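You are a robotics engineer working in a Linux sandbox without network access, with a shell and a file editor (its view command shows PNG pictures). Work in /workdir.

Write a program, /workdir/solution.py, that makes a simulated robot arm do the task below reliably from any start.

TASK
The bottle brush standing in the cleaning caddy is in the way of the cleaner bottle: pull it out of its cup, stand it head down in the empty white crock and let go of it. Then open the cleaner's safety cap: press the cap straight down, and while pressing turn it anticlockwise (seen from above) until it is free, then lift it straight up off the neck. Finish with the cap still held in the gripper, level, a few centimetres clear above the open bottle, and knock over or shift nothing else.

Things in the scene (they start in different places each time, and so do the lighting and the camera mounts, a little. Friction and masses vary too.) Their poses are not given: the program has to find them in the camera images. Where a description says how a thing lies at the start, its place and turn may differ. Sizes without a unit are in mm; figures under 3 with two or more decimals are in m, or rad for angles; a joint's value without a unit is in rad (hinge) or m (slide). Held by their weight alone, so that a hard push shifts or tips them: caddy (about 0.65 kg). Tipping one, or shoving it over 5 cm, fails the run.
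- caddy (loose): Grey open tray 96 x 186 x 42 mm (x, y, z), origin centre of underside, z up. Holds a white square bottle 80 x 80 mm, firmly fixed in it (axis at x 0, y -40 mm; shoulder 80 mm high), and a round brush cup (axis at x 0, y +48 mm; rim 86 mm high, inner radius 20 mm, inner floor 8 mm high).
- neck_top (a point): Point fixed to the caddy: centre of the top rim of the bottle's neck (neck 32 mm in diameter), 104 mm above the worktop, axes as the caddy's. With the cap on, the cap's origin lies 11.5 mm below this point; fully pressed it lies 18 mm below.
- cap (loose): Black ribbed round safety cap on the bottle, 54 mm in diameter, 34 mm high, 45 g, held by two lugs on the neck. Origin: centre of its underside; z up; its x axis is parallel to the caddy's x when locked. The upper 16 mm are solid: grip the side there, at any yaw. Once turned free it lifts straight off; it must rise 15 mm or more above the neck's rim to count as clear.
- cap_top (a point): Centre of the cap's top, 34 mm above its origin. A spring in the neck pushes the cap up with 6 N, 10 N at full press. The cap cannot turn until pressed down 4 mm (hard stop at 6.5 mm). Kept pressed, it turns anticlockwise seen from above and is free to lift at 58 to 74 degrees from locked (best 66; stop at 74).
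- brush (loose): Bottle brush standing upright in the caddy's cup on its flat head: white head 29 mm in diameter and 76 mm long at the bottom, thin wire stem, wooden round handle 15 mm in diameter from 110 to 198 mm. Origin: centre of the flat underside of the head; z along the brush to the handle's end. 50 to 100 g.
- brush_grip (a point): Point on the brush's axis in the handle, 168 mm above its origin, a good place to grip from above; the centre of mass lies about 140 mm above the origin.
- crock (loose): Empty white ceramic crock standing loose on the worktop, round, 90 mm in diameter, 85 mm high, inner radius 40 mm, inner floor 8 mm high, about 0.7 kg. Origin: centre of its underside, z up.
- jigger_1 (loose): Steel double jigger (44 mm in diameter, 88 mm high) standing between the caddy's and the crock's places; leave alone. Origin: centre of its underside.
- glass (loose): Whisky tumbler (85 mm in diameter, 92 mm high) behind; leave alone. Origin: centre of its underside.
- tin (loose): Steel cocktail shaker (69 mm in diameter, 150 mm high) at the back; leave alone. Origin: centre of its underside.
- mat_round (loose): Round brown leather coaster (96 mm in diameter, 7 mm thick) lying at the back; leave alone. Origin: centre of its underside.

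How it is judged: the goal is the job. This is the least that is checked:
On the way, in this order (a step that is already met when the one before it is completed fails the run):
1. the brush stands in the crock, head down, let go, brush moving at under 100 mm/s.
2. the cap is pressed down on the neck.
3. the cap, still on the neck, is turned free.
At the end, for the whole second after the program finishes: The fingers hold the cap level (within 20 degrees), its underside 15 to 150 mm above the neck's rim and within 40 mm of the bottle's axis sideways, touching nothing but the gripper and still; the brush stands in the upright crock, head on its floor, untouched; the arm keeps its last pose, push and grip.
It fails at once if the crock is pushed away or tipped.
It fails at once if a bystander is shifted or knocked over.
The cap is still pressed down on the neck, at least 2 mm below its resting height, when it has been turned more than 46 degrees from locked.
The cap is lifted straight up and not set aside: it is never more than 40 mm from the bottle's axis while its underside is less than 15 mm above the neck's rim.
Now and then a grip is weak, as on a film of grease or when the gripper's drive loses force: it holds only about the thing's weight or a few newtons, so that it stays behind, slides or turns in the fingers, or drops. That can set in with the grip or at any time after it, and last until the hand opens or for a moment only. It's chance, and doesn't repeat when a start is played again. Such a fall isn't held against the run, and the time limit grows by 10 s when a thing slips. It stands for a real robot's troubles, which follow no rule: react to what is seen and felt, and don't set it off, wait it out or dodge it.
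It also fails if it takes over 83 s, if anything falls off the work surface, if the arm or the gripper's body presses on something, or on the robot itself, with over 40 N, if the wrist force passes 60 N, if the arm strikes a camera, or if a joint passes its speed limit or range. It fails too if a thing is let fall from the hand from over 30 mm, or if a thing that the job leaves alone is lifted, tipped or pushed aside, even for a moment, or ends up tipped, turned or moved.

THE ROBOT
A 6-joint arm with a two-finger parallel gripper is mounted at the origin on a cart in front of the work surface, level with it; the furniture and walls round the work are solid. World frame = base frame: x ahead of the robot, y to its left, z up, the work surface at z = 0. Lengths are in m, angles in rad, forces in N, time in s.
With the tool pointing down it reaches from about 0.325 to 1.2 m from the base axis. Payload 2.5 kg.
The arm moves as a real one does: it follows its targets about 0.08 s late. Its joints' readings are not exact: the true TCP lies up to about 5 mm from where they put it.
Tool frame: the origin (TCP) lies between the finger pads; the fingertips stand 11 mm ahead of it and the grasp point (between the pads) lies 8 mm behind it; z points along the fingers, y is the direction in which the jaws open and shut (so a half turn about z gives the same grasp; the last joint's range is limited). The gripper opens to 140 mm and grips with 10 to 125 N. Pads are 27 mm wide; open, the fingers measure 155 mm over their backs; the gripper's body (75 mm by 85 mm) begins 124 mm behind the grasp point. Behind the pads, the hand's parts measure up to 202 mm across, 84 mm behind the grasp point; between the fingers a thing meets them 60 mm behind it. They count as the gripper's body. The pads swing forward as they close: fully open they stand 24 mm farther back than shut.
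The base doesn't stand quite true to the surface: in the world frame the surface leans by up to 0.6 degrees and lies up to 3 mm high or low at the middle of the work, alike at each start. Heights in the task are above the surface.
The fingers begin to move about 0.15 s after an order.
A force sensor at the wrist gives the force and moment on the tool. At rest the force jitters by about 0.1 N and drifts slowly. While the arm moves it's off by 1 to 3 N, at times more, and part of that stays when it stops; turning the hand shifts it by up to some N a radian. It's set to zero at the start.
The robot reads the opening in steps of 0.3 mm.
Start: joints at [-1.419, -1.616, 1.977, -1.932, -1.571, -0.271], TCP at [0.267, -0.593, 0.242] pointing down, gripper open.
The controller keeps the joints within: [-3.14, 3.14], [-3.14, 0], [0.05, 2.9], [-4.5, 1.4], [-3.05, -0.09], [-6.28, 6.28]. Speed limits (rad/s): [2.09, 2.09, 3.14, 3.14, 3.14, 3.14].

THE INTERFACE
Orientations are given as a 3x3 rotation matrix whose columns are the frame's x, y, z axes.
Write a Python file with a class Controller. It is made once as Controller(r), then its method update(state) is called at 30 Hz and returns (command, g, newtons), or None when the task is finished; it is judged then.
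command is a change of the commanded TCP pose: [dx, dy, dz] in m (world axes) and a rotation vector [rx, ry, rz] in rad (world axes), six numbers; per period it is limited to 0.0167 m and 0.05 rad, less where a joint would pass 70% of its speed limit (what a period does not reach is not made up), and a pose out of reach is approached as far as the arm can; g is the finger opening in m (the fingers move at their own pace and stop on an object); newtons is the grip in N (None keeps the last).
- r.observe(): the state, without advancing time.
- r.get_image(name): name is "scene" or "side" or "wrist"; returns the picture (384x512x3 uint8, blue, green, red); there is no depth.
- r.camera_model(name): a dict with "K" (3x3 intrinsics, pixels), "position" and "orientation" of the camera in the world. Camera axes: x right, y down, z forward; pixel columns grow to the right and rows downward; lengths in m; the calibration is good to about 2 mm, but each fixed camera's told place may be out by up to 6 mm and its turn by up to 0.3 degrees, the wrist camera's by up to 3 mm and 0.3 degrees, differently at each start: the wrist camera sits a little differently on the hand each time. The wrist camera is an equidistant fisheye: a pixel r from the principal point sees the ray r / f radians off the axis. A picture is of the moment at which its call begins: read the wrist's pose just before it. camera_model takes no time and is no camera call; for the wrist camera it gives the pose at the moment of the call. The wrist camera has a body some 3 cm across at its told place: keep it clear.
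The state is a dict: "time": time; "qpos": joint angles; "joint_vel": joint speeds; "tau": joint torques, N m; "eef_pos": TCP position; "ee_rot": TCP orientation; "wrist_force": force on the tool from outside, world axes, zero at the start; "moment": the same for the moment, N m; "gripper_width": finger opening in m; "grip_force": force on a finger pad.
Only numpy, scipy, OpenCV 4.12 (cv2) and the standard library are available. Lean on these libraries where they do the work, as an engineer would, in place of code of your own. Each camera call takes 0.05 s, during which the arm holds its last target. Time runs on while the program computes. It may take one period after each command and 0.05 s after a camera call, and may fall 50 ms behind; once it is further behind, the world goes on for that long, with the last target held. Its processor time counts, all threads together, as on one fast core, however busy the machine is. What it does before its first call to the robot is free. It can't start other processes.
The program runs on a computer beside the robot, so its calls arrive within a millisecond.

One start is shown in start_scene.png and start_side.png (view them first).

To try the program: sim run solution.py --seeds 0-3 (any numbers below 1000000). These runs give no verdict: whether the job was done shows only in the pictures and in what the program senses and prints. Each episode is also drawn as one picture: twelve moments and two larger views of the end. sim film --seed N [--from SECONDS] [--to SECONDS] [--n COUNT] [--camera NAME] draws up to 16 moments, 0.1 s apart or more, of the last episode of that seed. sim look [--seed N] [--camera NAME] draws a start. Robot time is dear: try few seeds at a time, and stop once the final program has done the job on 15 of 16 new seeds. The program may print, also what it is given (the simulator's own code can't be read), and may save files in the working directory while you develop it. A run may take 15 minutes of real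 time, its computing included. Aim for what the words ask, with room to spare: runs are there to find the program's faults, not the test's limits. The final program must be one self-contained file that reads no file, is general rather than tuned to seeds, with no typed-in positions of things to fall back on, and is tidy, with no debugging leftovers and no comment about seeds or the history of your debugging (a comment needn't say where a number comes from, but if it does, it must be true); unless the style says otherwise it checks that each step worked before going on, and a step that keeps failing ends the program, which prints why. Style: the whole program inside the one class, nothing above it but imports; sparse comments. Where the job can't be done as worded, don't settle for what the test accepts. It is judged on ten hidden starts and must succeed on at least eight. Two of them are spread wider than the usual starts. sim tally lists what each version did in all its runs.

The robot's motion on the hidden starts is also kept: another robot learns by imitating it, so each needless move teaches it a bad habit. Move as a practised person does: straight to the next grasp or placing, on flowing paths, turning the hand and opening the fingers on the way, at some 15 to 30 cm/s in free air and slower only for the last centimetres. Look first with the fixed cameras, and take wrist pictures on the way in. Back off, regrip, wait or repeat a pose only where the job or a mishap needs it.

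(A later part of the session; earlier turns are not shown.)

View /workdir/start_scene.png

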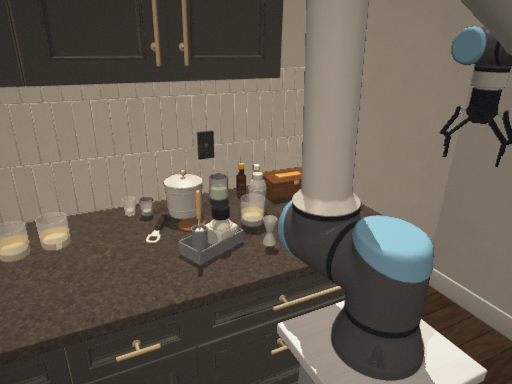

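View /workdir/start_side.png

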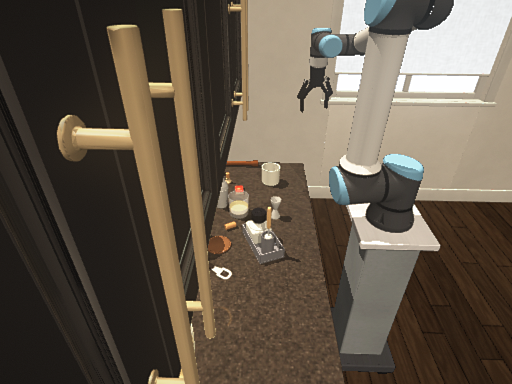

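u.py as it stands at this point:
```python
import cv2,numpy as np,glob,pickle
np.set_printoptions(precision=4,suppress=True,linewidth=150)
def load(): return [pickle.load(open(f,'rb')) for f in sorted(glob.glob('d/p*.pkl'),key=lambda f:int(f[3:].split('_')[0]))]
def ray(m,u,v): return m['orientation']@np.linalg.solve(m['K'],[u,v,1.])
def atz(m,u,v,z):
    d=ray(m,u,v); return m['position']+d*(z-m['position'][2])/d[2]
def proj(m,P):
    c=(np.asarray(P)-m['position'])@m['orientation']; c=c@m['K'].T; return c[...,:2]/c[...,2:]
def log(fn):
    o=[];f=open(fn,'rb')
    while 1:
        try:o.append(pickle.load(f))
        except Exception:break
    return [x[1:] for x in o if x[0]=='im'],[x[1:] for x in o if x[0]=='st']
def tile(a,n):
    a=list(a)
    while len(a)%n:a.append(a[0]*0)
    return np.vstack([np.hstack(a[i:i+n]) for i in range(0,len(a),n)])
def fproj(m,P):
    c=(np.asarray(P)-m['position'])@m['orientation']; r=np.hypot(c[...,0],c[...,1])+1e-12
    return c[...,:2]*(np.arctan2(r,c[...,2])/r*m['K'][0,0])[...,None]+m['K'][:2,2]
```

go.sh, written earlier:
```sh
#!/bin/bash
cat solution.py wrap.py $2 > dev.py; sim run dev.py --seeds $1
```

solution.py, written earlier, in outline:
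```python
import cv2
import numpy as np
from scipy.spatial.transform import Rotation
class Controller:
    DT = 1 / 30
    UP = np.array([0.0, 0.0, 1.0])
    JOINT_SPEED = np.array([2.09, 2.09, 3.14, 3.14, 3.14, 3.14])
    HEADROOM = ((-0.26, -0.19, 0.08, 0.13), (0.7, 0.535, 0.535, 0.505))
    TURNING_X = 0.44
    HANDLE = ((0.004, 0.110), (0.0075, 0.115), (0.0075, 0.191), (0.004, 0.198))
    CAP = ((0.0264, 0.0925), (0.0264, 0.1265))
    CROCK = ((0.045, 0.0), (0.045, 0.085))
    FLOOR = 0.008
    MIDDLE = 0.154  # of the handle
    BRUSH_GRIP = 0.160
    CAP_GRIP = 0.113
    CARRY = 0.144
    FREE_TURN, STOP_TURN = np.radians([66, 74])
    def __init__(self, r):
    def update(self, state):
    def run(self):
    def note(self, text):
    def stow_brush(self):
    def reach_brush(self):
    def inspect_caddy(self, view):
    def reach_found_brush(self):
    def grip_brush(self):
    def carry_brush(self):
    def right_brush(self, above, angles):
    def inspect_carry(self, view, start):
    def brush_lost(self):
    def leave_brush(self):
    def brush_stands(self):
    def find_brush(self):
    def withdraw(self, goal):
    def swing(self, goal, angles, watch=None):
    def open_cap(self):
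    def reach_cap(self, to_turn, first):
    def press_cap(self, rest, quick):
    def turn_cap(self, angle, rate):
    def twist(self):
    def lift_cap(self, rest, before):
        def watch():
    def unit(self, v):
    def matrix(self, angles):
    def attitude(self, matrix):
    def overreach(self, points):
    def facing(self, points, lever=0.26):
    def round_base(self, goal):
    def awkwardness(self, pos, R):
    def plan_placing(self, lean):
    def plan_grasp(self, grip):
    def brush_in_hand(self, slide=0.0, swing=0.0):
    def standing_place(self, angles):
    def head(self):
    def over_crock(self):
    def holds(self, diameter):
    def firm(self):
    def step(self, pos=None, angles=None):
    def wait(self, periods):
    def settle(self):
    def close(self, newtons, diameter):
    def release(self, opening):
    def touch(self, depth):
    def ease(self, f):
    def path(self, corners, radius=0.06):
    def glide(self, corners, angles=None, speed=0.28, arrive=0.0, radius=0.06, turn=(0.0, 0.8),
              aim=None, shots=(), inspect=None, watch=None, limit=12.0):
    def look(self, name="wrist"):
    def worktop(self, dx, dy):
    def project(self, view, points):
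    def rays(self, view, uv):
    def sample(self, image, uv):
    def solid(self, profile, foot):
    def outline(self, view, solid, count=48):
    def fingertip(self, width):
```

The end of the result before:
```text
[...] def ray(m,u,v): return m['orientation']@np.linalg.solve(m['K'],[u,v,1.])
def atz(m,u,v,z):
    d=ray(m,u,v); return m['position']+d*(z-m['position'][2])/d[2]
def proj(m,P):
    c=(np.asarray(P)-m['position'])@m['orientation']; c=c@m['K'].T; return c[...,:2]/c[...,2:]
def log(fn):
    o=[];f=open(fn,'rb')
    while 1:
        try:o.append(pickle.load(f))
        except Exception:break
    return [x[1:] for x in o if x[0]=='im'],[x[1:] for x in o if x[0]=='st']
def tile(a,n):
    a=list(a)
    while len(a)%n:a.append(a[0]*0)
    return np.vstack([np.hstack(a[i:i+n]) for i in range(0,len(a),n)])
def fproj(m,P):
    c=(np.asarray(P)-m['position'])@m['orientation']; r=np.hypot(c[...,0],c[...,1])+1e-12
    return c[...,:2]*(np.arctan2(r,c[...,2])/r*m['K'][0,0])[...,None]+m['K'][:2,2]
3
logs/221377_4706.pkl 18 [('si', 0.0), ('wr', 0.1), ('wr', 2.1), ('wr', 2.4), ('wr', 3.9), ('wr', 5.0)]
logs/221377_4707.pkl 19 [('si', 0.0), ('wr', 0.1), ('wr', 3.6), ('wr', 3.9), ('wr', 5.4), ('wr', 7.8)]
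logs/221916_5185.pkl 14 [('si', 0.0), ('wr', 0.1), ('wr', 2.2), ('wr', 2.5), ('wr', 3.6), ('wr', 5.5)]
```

```bash
cd /workdir; cat > rp.py <<'E'
import glob,sys,time
from u import *
from solution import Controller
class R:
    def observe(s): return s.i[1]
    def camera_model(s,n): return s.i[2]
    def get_image(s,n): return s.i[3]
N=int(sys.argv[1])
for f in sorted(glob.glob(sys.argv[2])):
    I,S=log(f); r=R(); r.i=I[0]; c=Controller(r); c.survey(c.look('side')); r.i=I[1]; c.calibrate(c.look())
    a0=dict(c.at); V=[]
    for i in I[2:2+N]: r.i=i; V.append(c.look())
    def go(at):
        for k in at: c.expect(k,at[k],[0.012,0.02,0.004])
        T=0;H=[]
        for v in V:
            c.pos=np.r_[v['tcp'][:2]+(at['brush']-a0['brush'])[:2],v['tcp'][2]]; t=time.process_time(); c.inspect_caddy(v); T=max(T,time.process_time()-t); H.append(dict(c.at))
        return H,T
    H,T=go(a0); true=H[-1]
    print(f[-16:],'%.0fms'%(T*1e3),'survey err',*[(k,((a0[k]-true[k])[:2]*1e3).round()) for k in a0],'brush err per shot',[((h['brush']-true['brush'])[:2]*1e3).round().tolist() for h in H])
    bad=[]
    for dy in (-.05,-.035,-.02,.02,.035,.05):
      for dx in (-.012,.012):
        at={k:true[k]+[dx,dy*(1.2 if k=='brush' else 1),0] for k in true}
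        H,_=go(at); e={k:np.linalg.norm((H[-1][k]-true[k])[:2])*1e3 for k in true}
        if max(e['brush'],e['cap'])>4 or ('crock' in c.seen and e['crock']>8): bad.append((dx,dy,{k:round(x) for k,x in e.items()}))
    print('    bad',bad)
E
python3 rp.py 2 'logs/*.pkl'
```

```text
/221377_4706.pkl 31ms survey err ('brush', array([  1., -15.])) ('cap', array([ -0., -16.])) ('crock', array([ -3., -14.])) brush err per shot [[2.0, 0.0], [0.0, 0.0]]
    bad []
/221377_4707.pkl 28ms survey err ('brush', array([-3.,  6.])) ('cap', array([4., 4.])) ('crock', array([0., 0.])) brush err per shot [[1.0, 2.0], [0.0, 0.0]]
    bad []
/221916_5185.pkl 27ms survey err ('brush', array([  8., -40.])) ('cap', array([  2., -29.])) ('crock', array([ -1., -19.])) brush err per shot [[0.0, 1.0], [0.0, 0.0]]
    bad []
```

```bash
cd /workdir; mkdir -p oldlogs; mv logs/* oldlogs/; ./go.sh 312,301,304 | grep -v inhand; python3 rp.py 3 'logs/*.pkl'
```

```text
seed 312: ran (15.3 s)
  peaks (forces smoothed over 0.04 s; joint_speed as a share of its limit): {'wrist_N': 18.14, 'joint_speed': 0.58}
  printed:
    LOG /workdir/logs/222023_5282.pkl
    {'brush': [0.57, -0.146, 0.008], 'cap': [0.514, -0.21, 0.0], 'crock': [0.39, 0.206, 0.0]}
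       1.83 cap q0.64 [ 513.3 -181.6    1.6]
       2.25 cap q0.74 [ 512.5 -180.7   -1.6]
       2.25 crock q0.75 [391.1 225.9   0.4]
       2.57 cap q0.79 [ 512.3 -181.1   -1.2]
       2.57 brush q0.85 [ 563.  -106.3    3.8]
       2.57 crock q0.78 [390.3 224.8   0.5]
       4.05 crock q0.80 [390.1 225.   -0.7]
       5.27 crock q0.59 [390.5 218.3   2.2]
       5.72 crock q0.67 [390.6 216.3   2.5]
       7.47 touch after 12.2 mm lean 7.7
       7.93 fit(1) 0.85 [0.3917 0.2173 0.0124] [-0.0297 -0.0073  0.9995]
       9.70 cap q0.77 [ 512.8 -182.1   -1.5]
       10.02 cap q0.77 [ 512.7 -181.4   -0.8]
       10.90 cap q0.80 [ 512.9 -181.6   -0.8]
       11.55 press 6.1 mm, F 9.3 True
       12.88 turn 66.0 None
       13.95 cap q0.85 [ 512.7 -181.1   40.8]
seed 301: ran (17.37 s)
  peaks (forces smoothed over 0.04 s; joint_speed as a share of its limit): {'wrist_N': 18.15, 'joint_speed': 0.5}
  printed:
    LOG /workdir/logs/222023_5285.pkl
    {'brush': [0.418, 0.262, 0.008], 'cap': [0.462, 0.182, 0.0], 'crock': [0.41, -0.322, 0.0]}
       2.93 cap q0.95 [459.6 179.8  -0.6]
       3.35 cap q0.76 [459.5 178.9  -1.2]
       3.35 brush q0.74 [418.8 259.2   7.2]
       3.67 cap q0.91 [459.4 178.7  -0. ]
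       3.67 brush q0.50 [419.1 258.1   2.5]
       7.13 crock q0.76 [ 405.2 -321.6   -1.3]
       7.55 crock q0.64 [ 406.  -319.9    0.2]
       9.20 touch after 10.2 mm lean 0.0
       9.67 fit(1) 0.82 [ 0.4056 -0.3198  0.0106] [-0.0095 -0.0074  0.9999]
       11.35 cap q0.72 [459.6 180.6  -1.2]
       11.77 cap q0.75 [458.6 180.1   0.4]
       12.05 cap q0.64 [458.6 180.4   1.9]
       12.97 cap q0.89 [458.7 180.   -0. ]
       13.62 press 6.1 mm, F 9.5 True
       14.95 turn 66.0 None
       16.02 cap q0.61 [458.9 180.1  42.4]
seed 304: ran (16.0 s)
  peaks (forces smoothed over 0.04 s; joint_speed as a share of its limit): {'wrist_N': 18.01, 'joint_speed': 0.56}
  printed:
    LOG /workdir/logs/222023_5286.pkl
    {'brush': [0.422, -0.178, 0.008], 'cap': [0.45, -0.258, 0.0], 'crock': [0.482, 0.366, 0.0]}
       1.63 cap q0.60 [ 441.3 -240.    -2.8]
       2.12 cap q0.73 [ 439.9 -240.4   -1.2]
       2.12 brush q0.47 [ 426.6 -153.7    7.7]
       2.43 cap q0.91 [ 439.3 -240.4   -0.7]
       2.43 brush q0.64 [ 426.8 -154.6    0. ]
       5.63 crock q0.78 [482.8 381.4   1. ]
       6.08 crock q0.66 [481.8 378.9   5.8]
       7.43 touch after 5.6 mm lean 0.0
       7.90 fit(1) 0.87 [0.4831 0.3791 0.0135] [-0.0139 -0.0008  0.9999]
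       10.40 cap q0.78 [ 439.9 -240.2   -1.6]
       10.68 cap q0.71 [ 440.  -240.    -0.9]
       11.60 cap q0.84 [ 440.1 -239.6   -0.6]
       12.25 press 6.2 mm, F 9.1 True
       13.58 turn 66.0 None
       14.65 cap q0.86 [ 439.9 -239.4   40.4]
seed 301 drawn, picture: /workdir/pics/film_58_301.png
seed 304 drawn, picture: /workdir/pics/film_58_304.png
seed 312 drawn, picture: /workdir/pics/film_58_312.png
3 run
/222023_5282.pkl 24ms survey err ('brush', array([  8., -40.])) ('cap', array([  2., -29.])) ('crock', array([ -1., -19.])) brush err per shot [[8.0, -11.0], [7.0, -10.0], [0.0, 0.0]]
    bad []
/222023_5285.pkl 13ms survey err ('brush', array([0., 4.])) ('cap', array([3., 3.])) ('crock', array([0., 0.])) brush err per shot [[-2.0, 1.0], [1.0, 1.0], [0.0, 0.0]]
    bad []
/222023_5286.pkl 9ms survey err ('brush', array([ -3., -24.])) ('cap', array([ 10., -18.])) ('crock', array([0., 0.])) brush err per shot [[-12.0, -6.0], [1.0, 0.0], [0.0, 0.0]]
    bad []
```

```bash
cd /workdir; md5sum solution.py; sim run solution.py --seeds 400-407 | grep -v drawn; python3 ends.py 400 407; cat ends.py
```

```text
9042edf173c0b4ecb2c17b825a7065d3  solution.py
seed 400: ran (16.37 s)
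  peaks (forces smoothed over 0.04 s; joint_speed as a share of its limit): {'wrist_N': 20.67, 'joint_speed': 0.54}
seed 401: ran (14.5 s)
  peaks (forces smoothed over 0.04 s; joint_speed as a share of its limit): {'wrist_N': 19.86, 'joint_speed': 0.57}
seed 402: ran (16.37 s)
  peaks (forces smoothed over 0.04 s; joint_speed as a share of its limit): {'wrist_N': 22.35, 'joint_speed': 0.49}
seed 403: ran (17.17 s)
  peaks (forces smoothed over 0.04 s; joint_speed as a share of its limit): {'wrist_N': 17.39, 'joint_speed': 0.5}
seed 404: ran (14.33 s)
  peaks (forces smoothed over 0.04 s; joint_speed as a share of its limit): {'wrist_N': 17.33, 'joint_speed': 0.56}
seed 405: ran (17.47 s)
  peaks (forces smoothed over 0.04 s; joint_speed as a share of its limit): {'wrist_N': 22.89, 'joint_speed': 0.51}
  printed:
    12.1 s: the cap slid in the fingers while being pressed
seed 406: ran (15.63 s)
  peaks (forces smoothed over 0.04 s; joint_speed as a share of its limit): {'wrist_N': 19.17, 'joint_speed': 0.56}
seed 407: ran (15.33 s)
  peaks (forces smoothed over 0.04 s; joint_speed as a share of its limit): {'wrist_N': 20.58, 'joint_speed': 0.53}
8 run
from u import *
import sys
o=[]
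for s in range(int(sys.argv[1]),int(sys.argv[2])+1):
    im=cv2.imread(sorted(glob.glob('pics/film_*_%d.png'%s))[-1])[675:]
    a=np.hstack([im[:, :600][40:340,0:600], cv2.resize(im[170:370,830:1030],(300,300),interpolation=cv2.INTER_CUBIC)])
    a=cv2.convertScaleAbs(a,alpha=1.4); cv2.putText(a,str(s),(5,290),0,.8,(0,255,0),2); o.append(a)
cv2.imwrite('d/m.png',tile(o,2))
```

View /workdir/d/m.png

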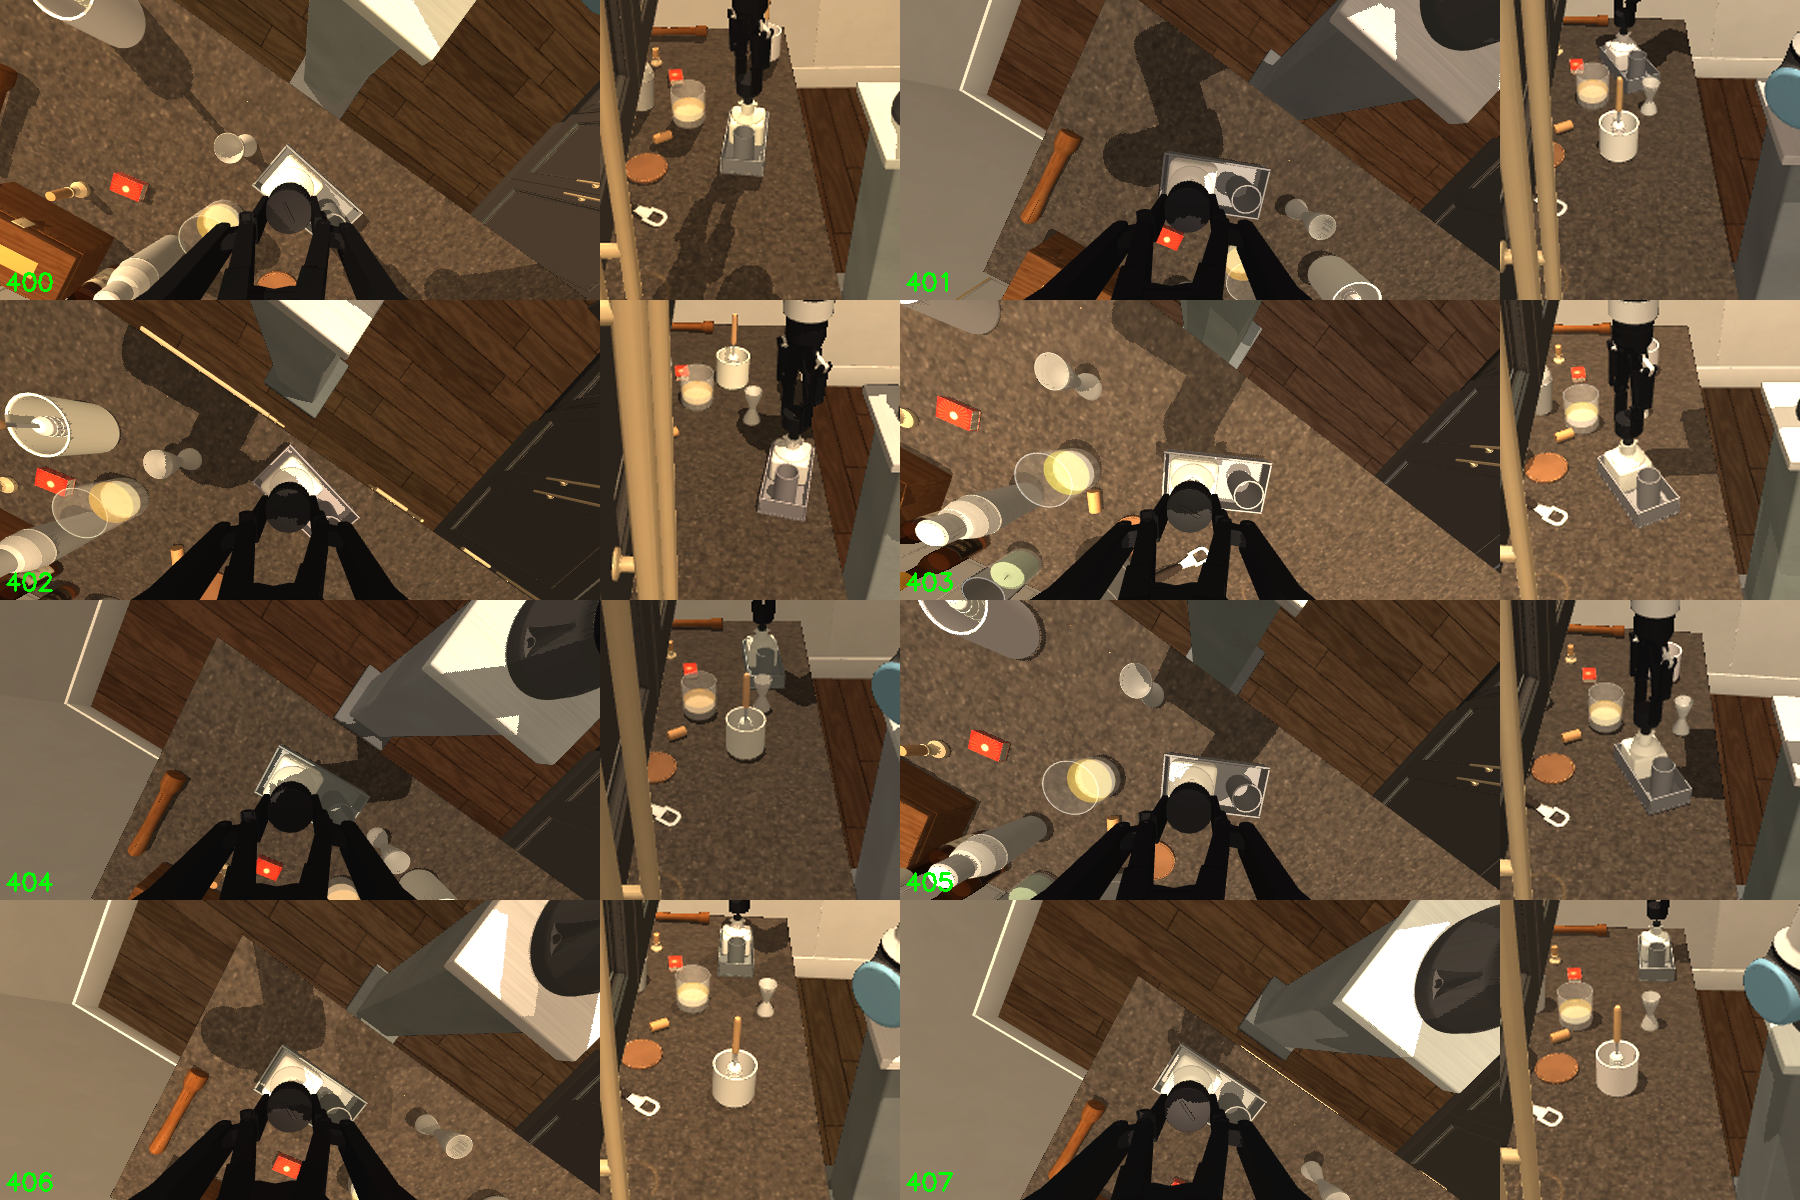

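```bash
cd /workdir; sim film --seed 403 --from 10 --to 12 --n 4 --camera scene; sim run solution.py --seeds 408-415 | grep -v drawn; python3 ends.py 408 415; sim tally | tail -3; ls pics/part_*403*
```

View /workdir/d/m.png

```text
picture: /workdir/pics/part_3_403.png
seed 408: ran (15.93 s)
  peaks (forces smoothed over 0.04 s; joint_speed as a share of its limit): {'wrist_N': 20.5, 'joint_speed': 0.56}
seed 409: ran (15.8 s)
  peaks (forces smoothed over 0.04 s; joint_speed as a share of its limit): {'wrist_N': 20.73, 'joint_speed': 0.55}
seed 410: ran (15.6 s)
  peaks (forces smoothed over 0.04 s; joint_speed as a share of its limit): {'wrist_N': 20.49, 'joint_speed': 0.54}
seed 411: ran (20.7 s)
  peaks (forces smoothed over 0.04 s; joint_speed as a share of its limit): {'wrist_N': 17.48, 'joint_speed': 0.52}
  printed:
    14.9 s: the cap was not lifted clear: sliding
    17.4 s: the cap was not lifted clear: sliding
seed 412: ran (16.27 s)
  peaks (forces smoothed over 0.04 s; joint_speed as a share of its limit): {'wrist_N': 19.9, 'joint_speed': 0.53}
seed 413: ran (15.83 s)
  peaks (forces smoothed over 0.04 s; joint_speed as a share of its limit): {'wrist_N': 16.22, 'joint_speed': 0.56}
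seed 414: ran (17.07 s)
  peaks (forces smoothed over 0.04 s; joint_speed as a share of its limit): {'wrist_N': 21.28, 'joint_speed': 0.49}
seed 415: ran (15.27 s)
  peaks (forces smoothed over 0.04 s; joint_speed as a share of its limit): {'wrist_N': 16.75, 'joint_speed': 0.57}
8 run
version 13, dev.py: 1 runs, on seeds 312; peak wrist force 32 N, highest fall 0 mm, largest shift of a thing to be left alone 0 mm
version 14, dev.py: 3 runs, on seeds 301,304,312; peak wrist force 18 N, highest fall 0 mm, largest shift of a thing to be left alone 0 mm
version 15, solution.py as it stands: 16 runs, on seeds 400-415; peak wrist force 23 N, highest fall 1 mm, largest shift of a thing to be left alone 0 mm
pics/part_3_403.png
```

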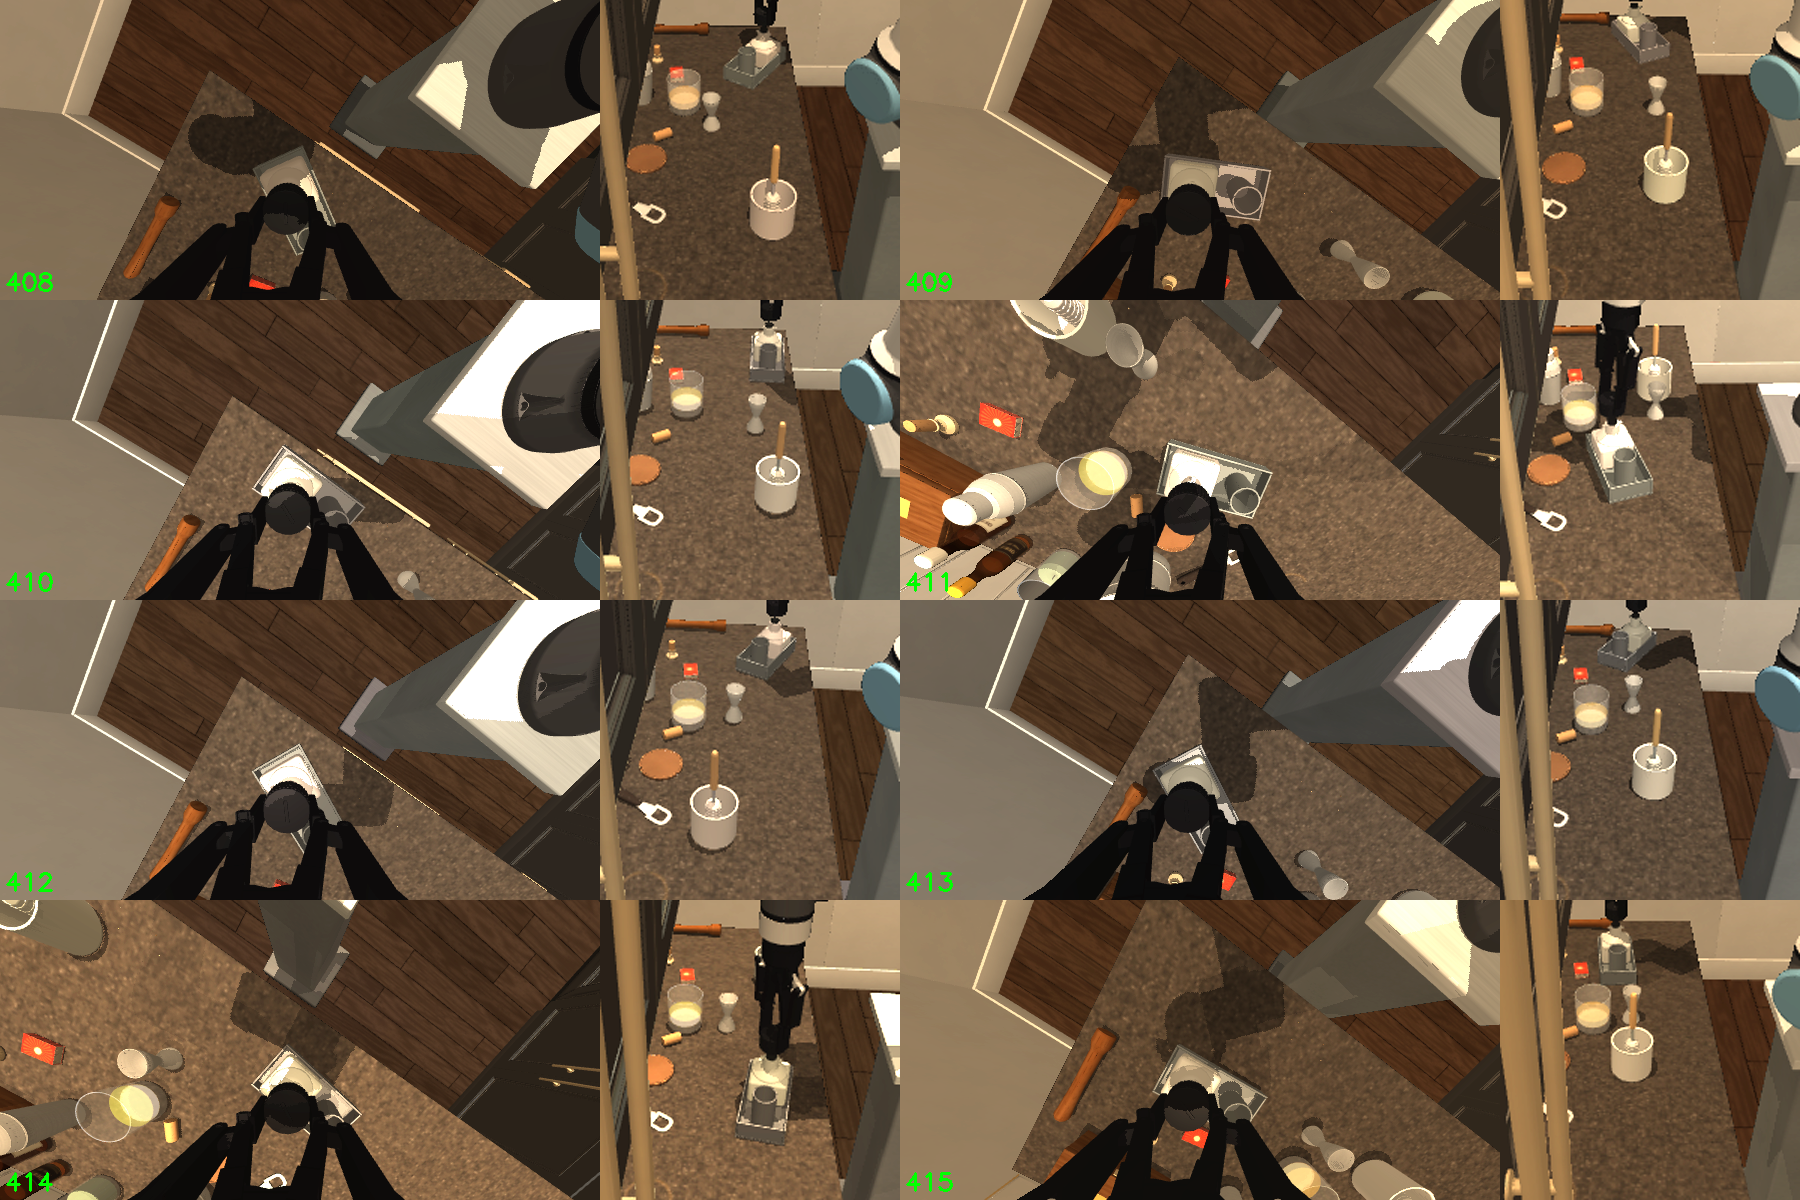

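```bash
cd /workdir; sim film --seed 414 --from 10 --to 12 --n 4 --camera scene; rm logs/*; ./go.sh 411 | tail -32; python3 -c "
import cv2,glob,numpy as np
a=[cv2.imread(glob.glob('pics/part_*_%d.png'%s)[-1]) for s in (403,414)]
cv2.imwrite('d/m2.png',cv2.convertScaleAbs(cv2.resize(np.hstack(a),None,fx=.75,fy=.75),alpha=1.4))"
```

View /workdir/d/m2.png

```text
picture: /workdir/pics/part_4_414.png
  peaks (forces smoothed over 0.04 s; joint_speed as a share of its limit): {'wrist_N': 17.48, 'joint_speed': 0.52}
  printed:
    LOG /workdir/logs/222405_5711.pkl
    {'brush': [0.51, 0.222, 0.008], 'cap': [0.538, 0.142, 0.0], 'crock': [0.426, -0.122, 0.0]}
       3.28 cap q0.71 [538.5 136.9  -2.6]
       3.28 brush q0.74 [516.2 220.5   4. ]
       3.28 crock q0.68 [ 427.3 -120.1   -1.1]
       3.60 cap q0.92 [536.9 136.3   1.7]
       3.60 brush q0.66 [515.8 218.4  -0.3]
       3.60 crock q0.63 [ 426.7 -121.    -0.6]
       5.05 crock q0.65 [ 426.6 -122.1    0.6]
       6.20 crock q0.68 [ 428.  -119.9    1.2]
       6.62 crock q0.46 [ 430.4 -117.3    0.3]
       8.30 touch after 10.9 mm lean 1.1
       8.77 fit(1) 0.89 [ 0.4282 -0.1171  0.0101] [-0.0062 -0.0117  0.9999]
       9.65 cap q0.83 [539.7 138.8  -1.1]
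       10.03 cap q0.61 [537.6 137.7  -0.6]
       10.35 cap q0.54 [535.8 137.4   2.9]
       11.23 cap q0.56 [533.9 139.4   9. ]
       inhand [236.5829 233.8266]
       11.88 press 6.1 mm, F 9.2 True
       13.22 turn 66.0 None
       14.28 cap q0.86 [536.8 137.5  41.3]
       inhand [236.632  231.2758]
    14.9 s: the cap was not lifted clear: sliding
       15.30 cap q0.68 [536.5 137.3   2.9]
       15.88 cap q0.89 [537.6 137.5   1. ]
       inhand [236.1492 232.6356]
       16.80 cap q0.83 [537.  137.1  44. ]
       inhand [236.0793 232.4815]
seed 411 drawn, picture: /workdir/pics/film_75_411.png
1 run
```

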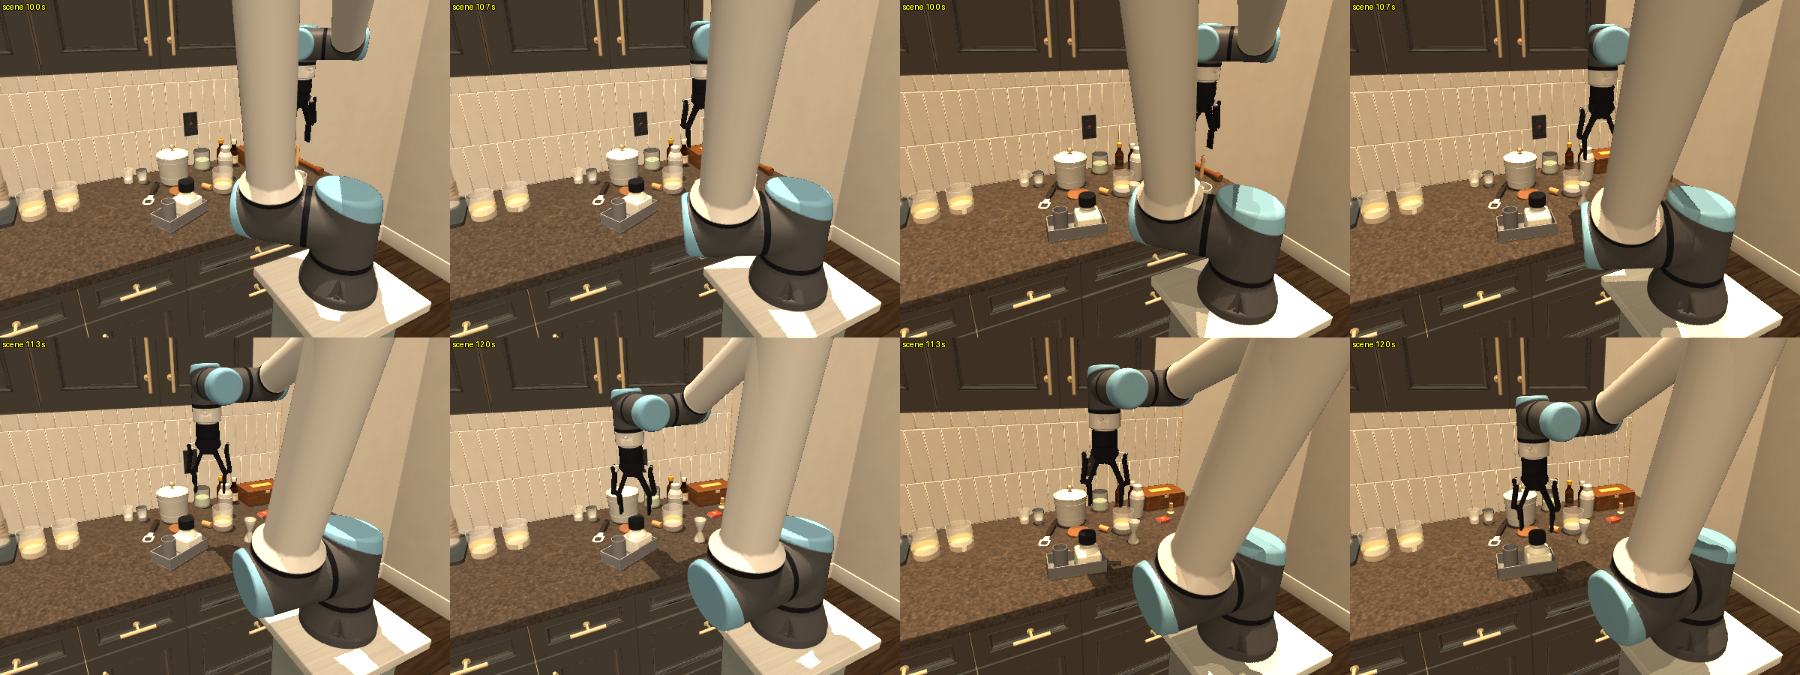

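```bash
cd /workdir; md5sum solution.py; python3 -m py_compile solution.py && echo ok; grep -n "print(\|open(\|seed" solution.py; head -7 solution.py
```

```text
9042edf173c0b4ecb2c17b825a7065d3  solution.py
ok
52:            print(f"Stopped: {reason}")
64:        print(f"{self.state['time']:.1f} s: {text}")
import cv2
import numpy as np
from scipy.spatial.transform import Rotation


class Controller:
    """Moves the brush to the crock, then presses, turns and lifts the cap.
```

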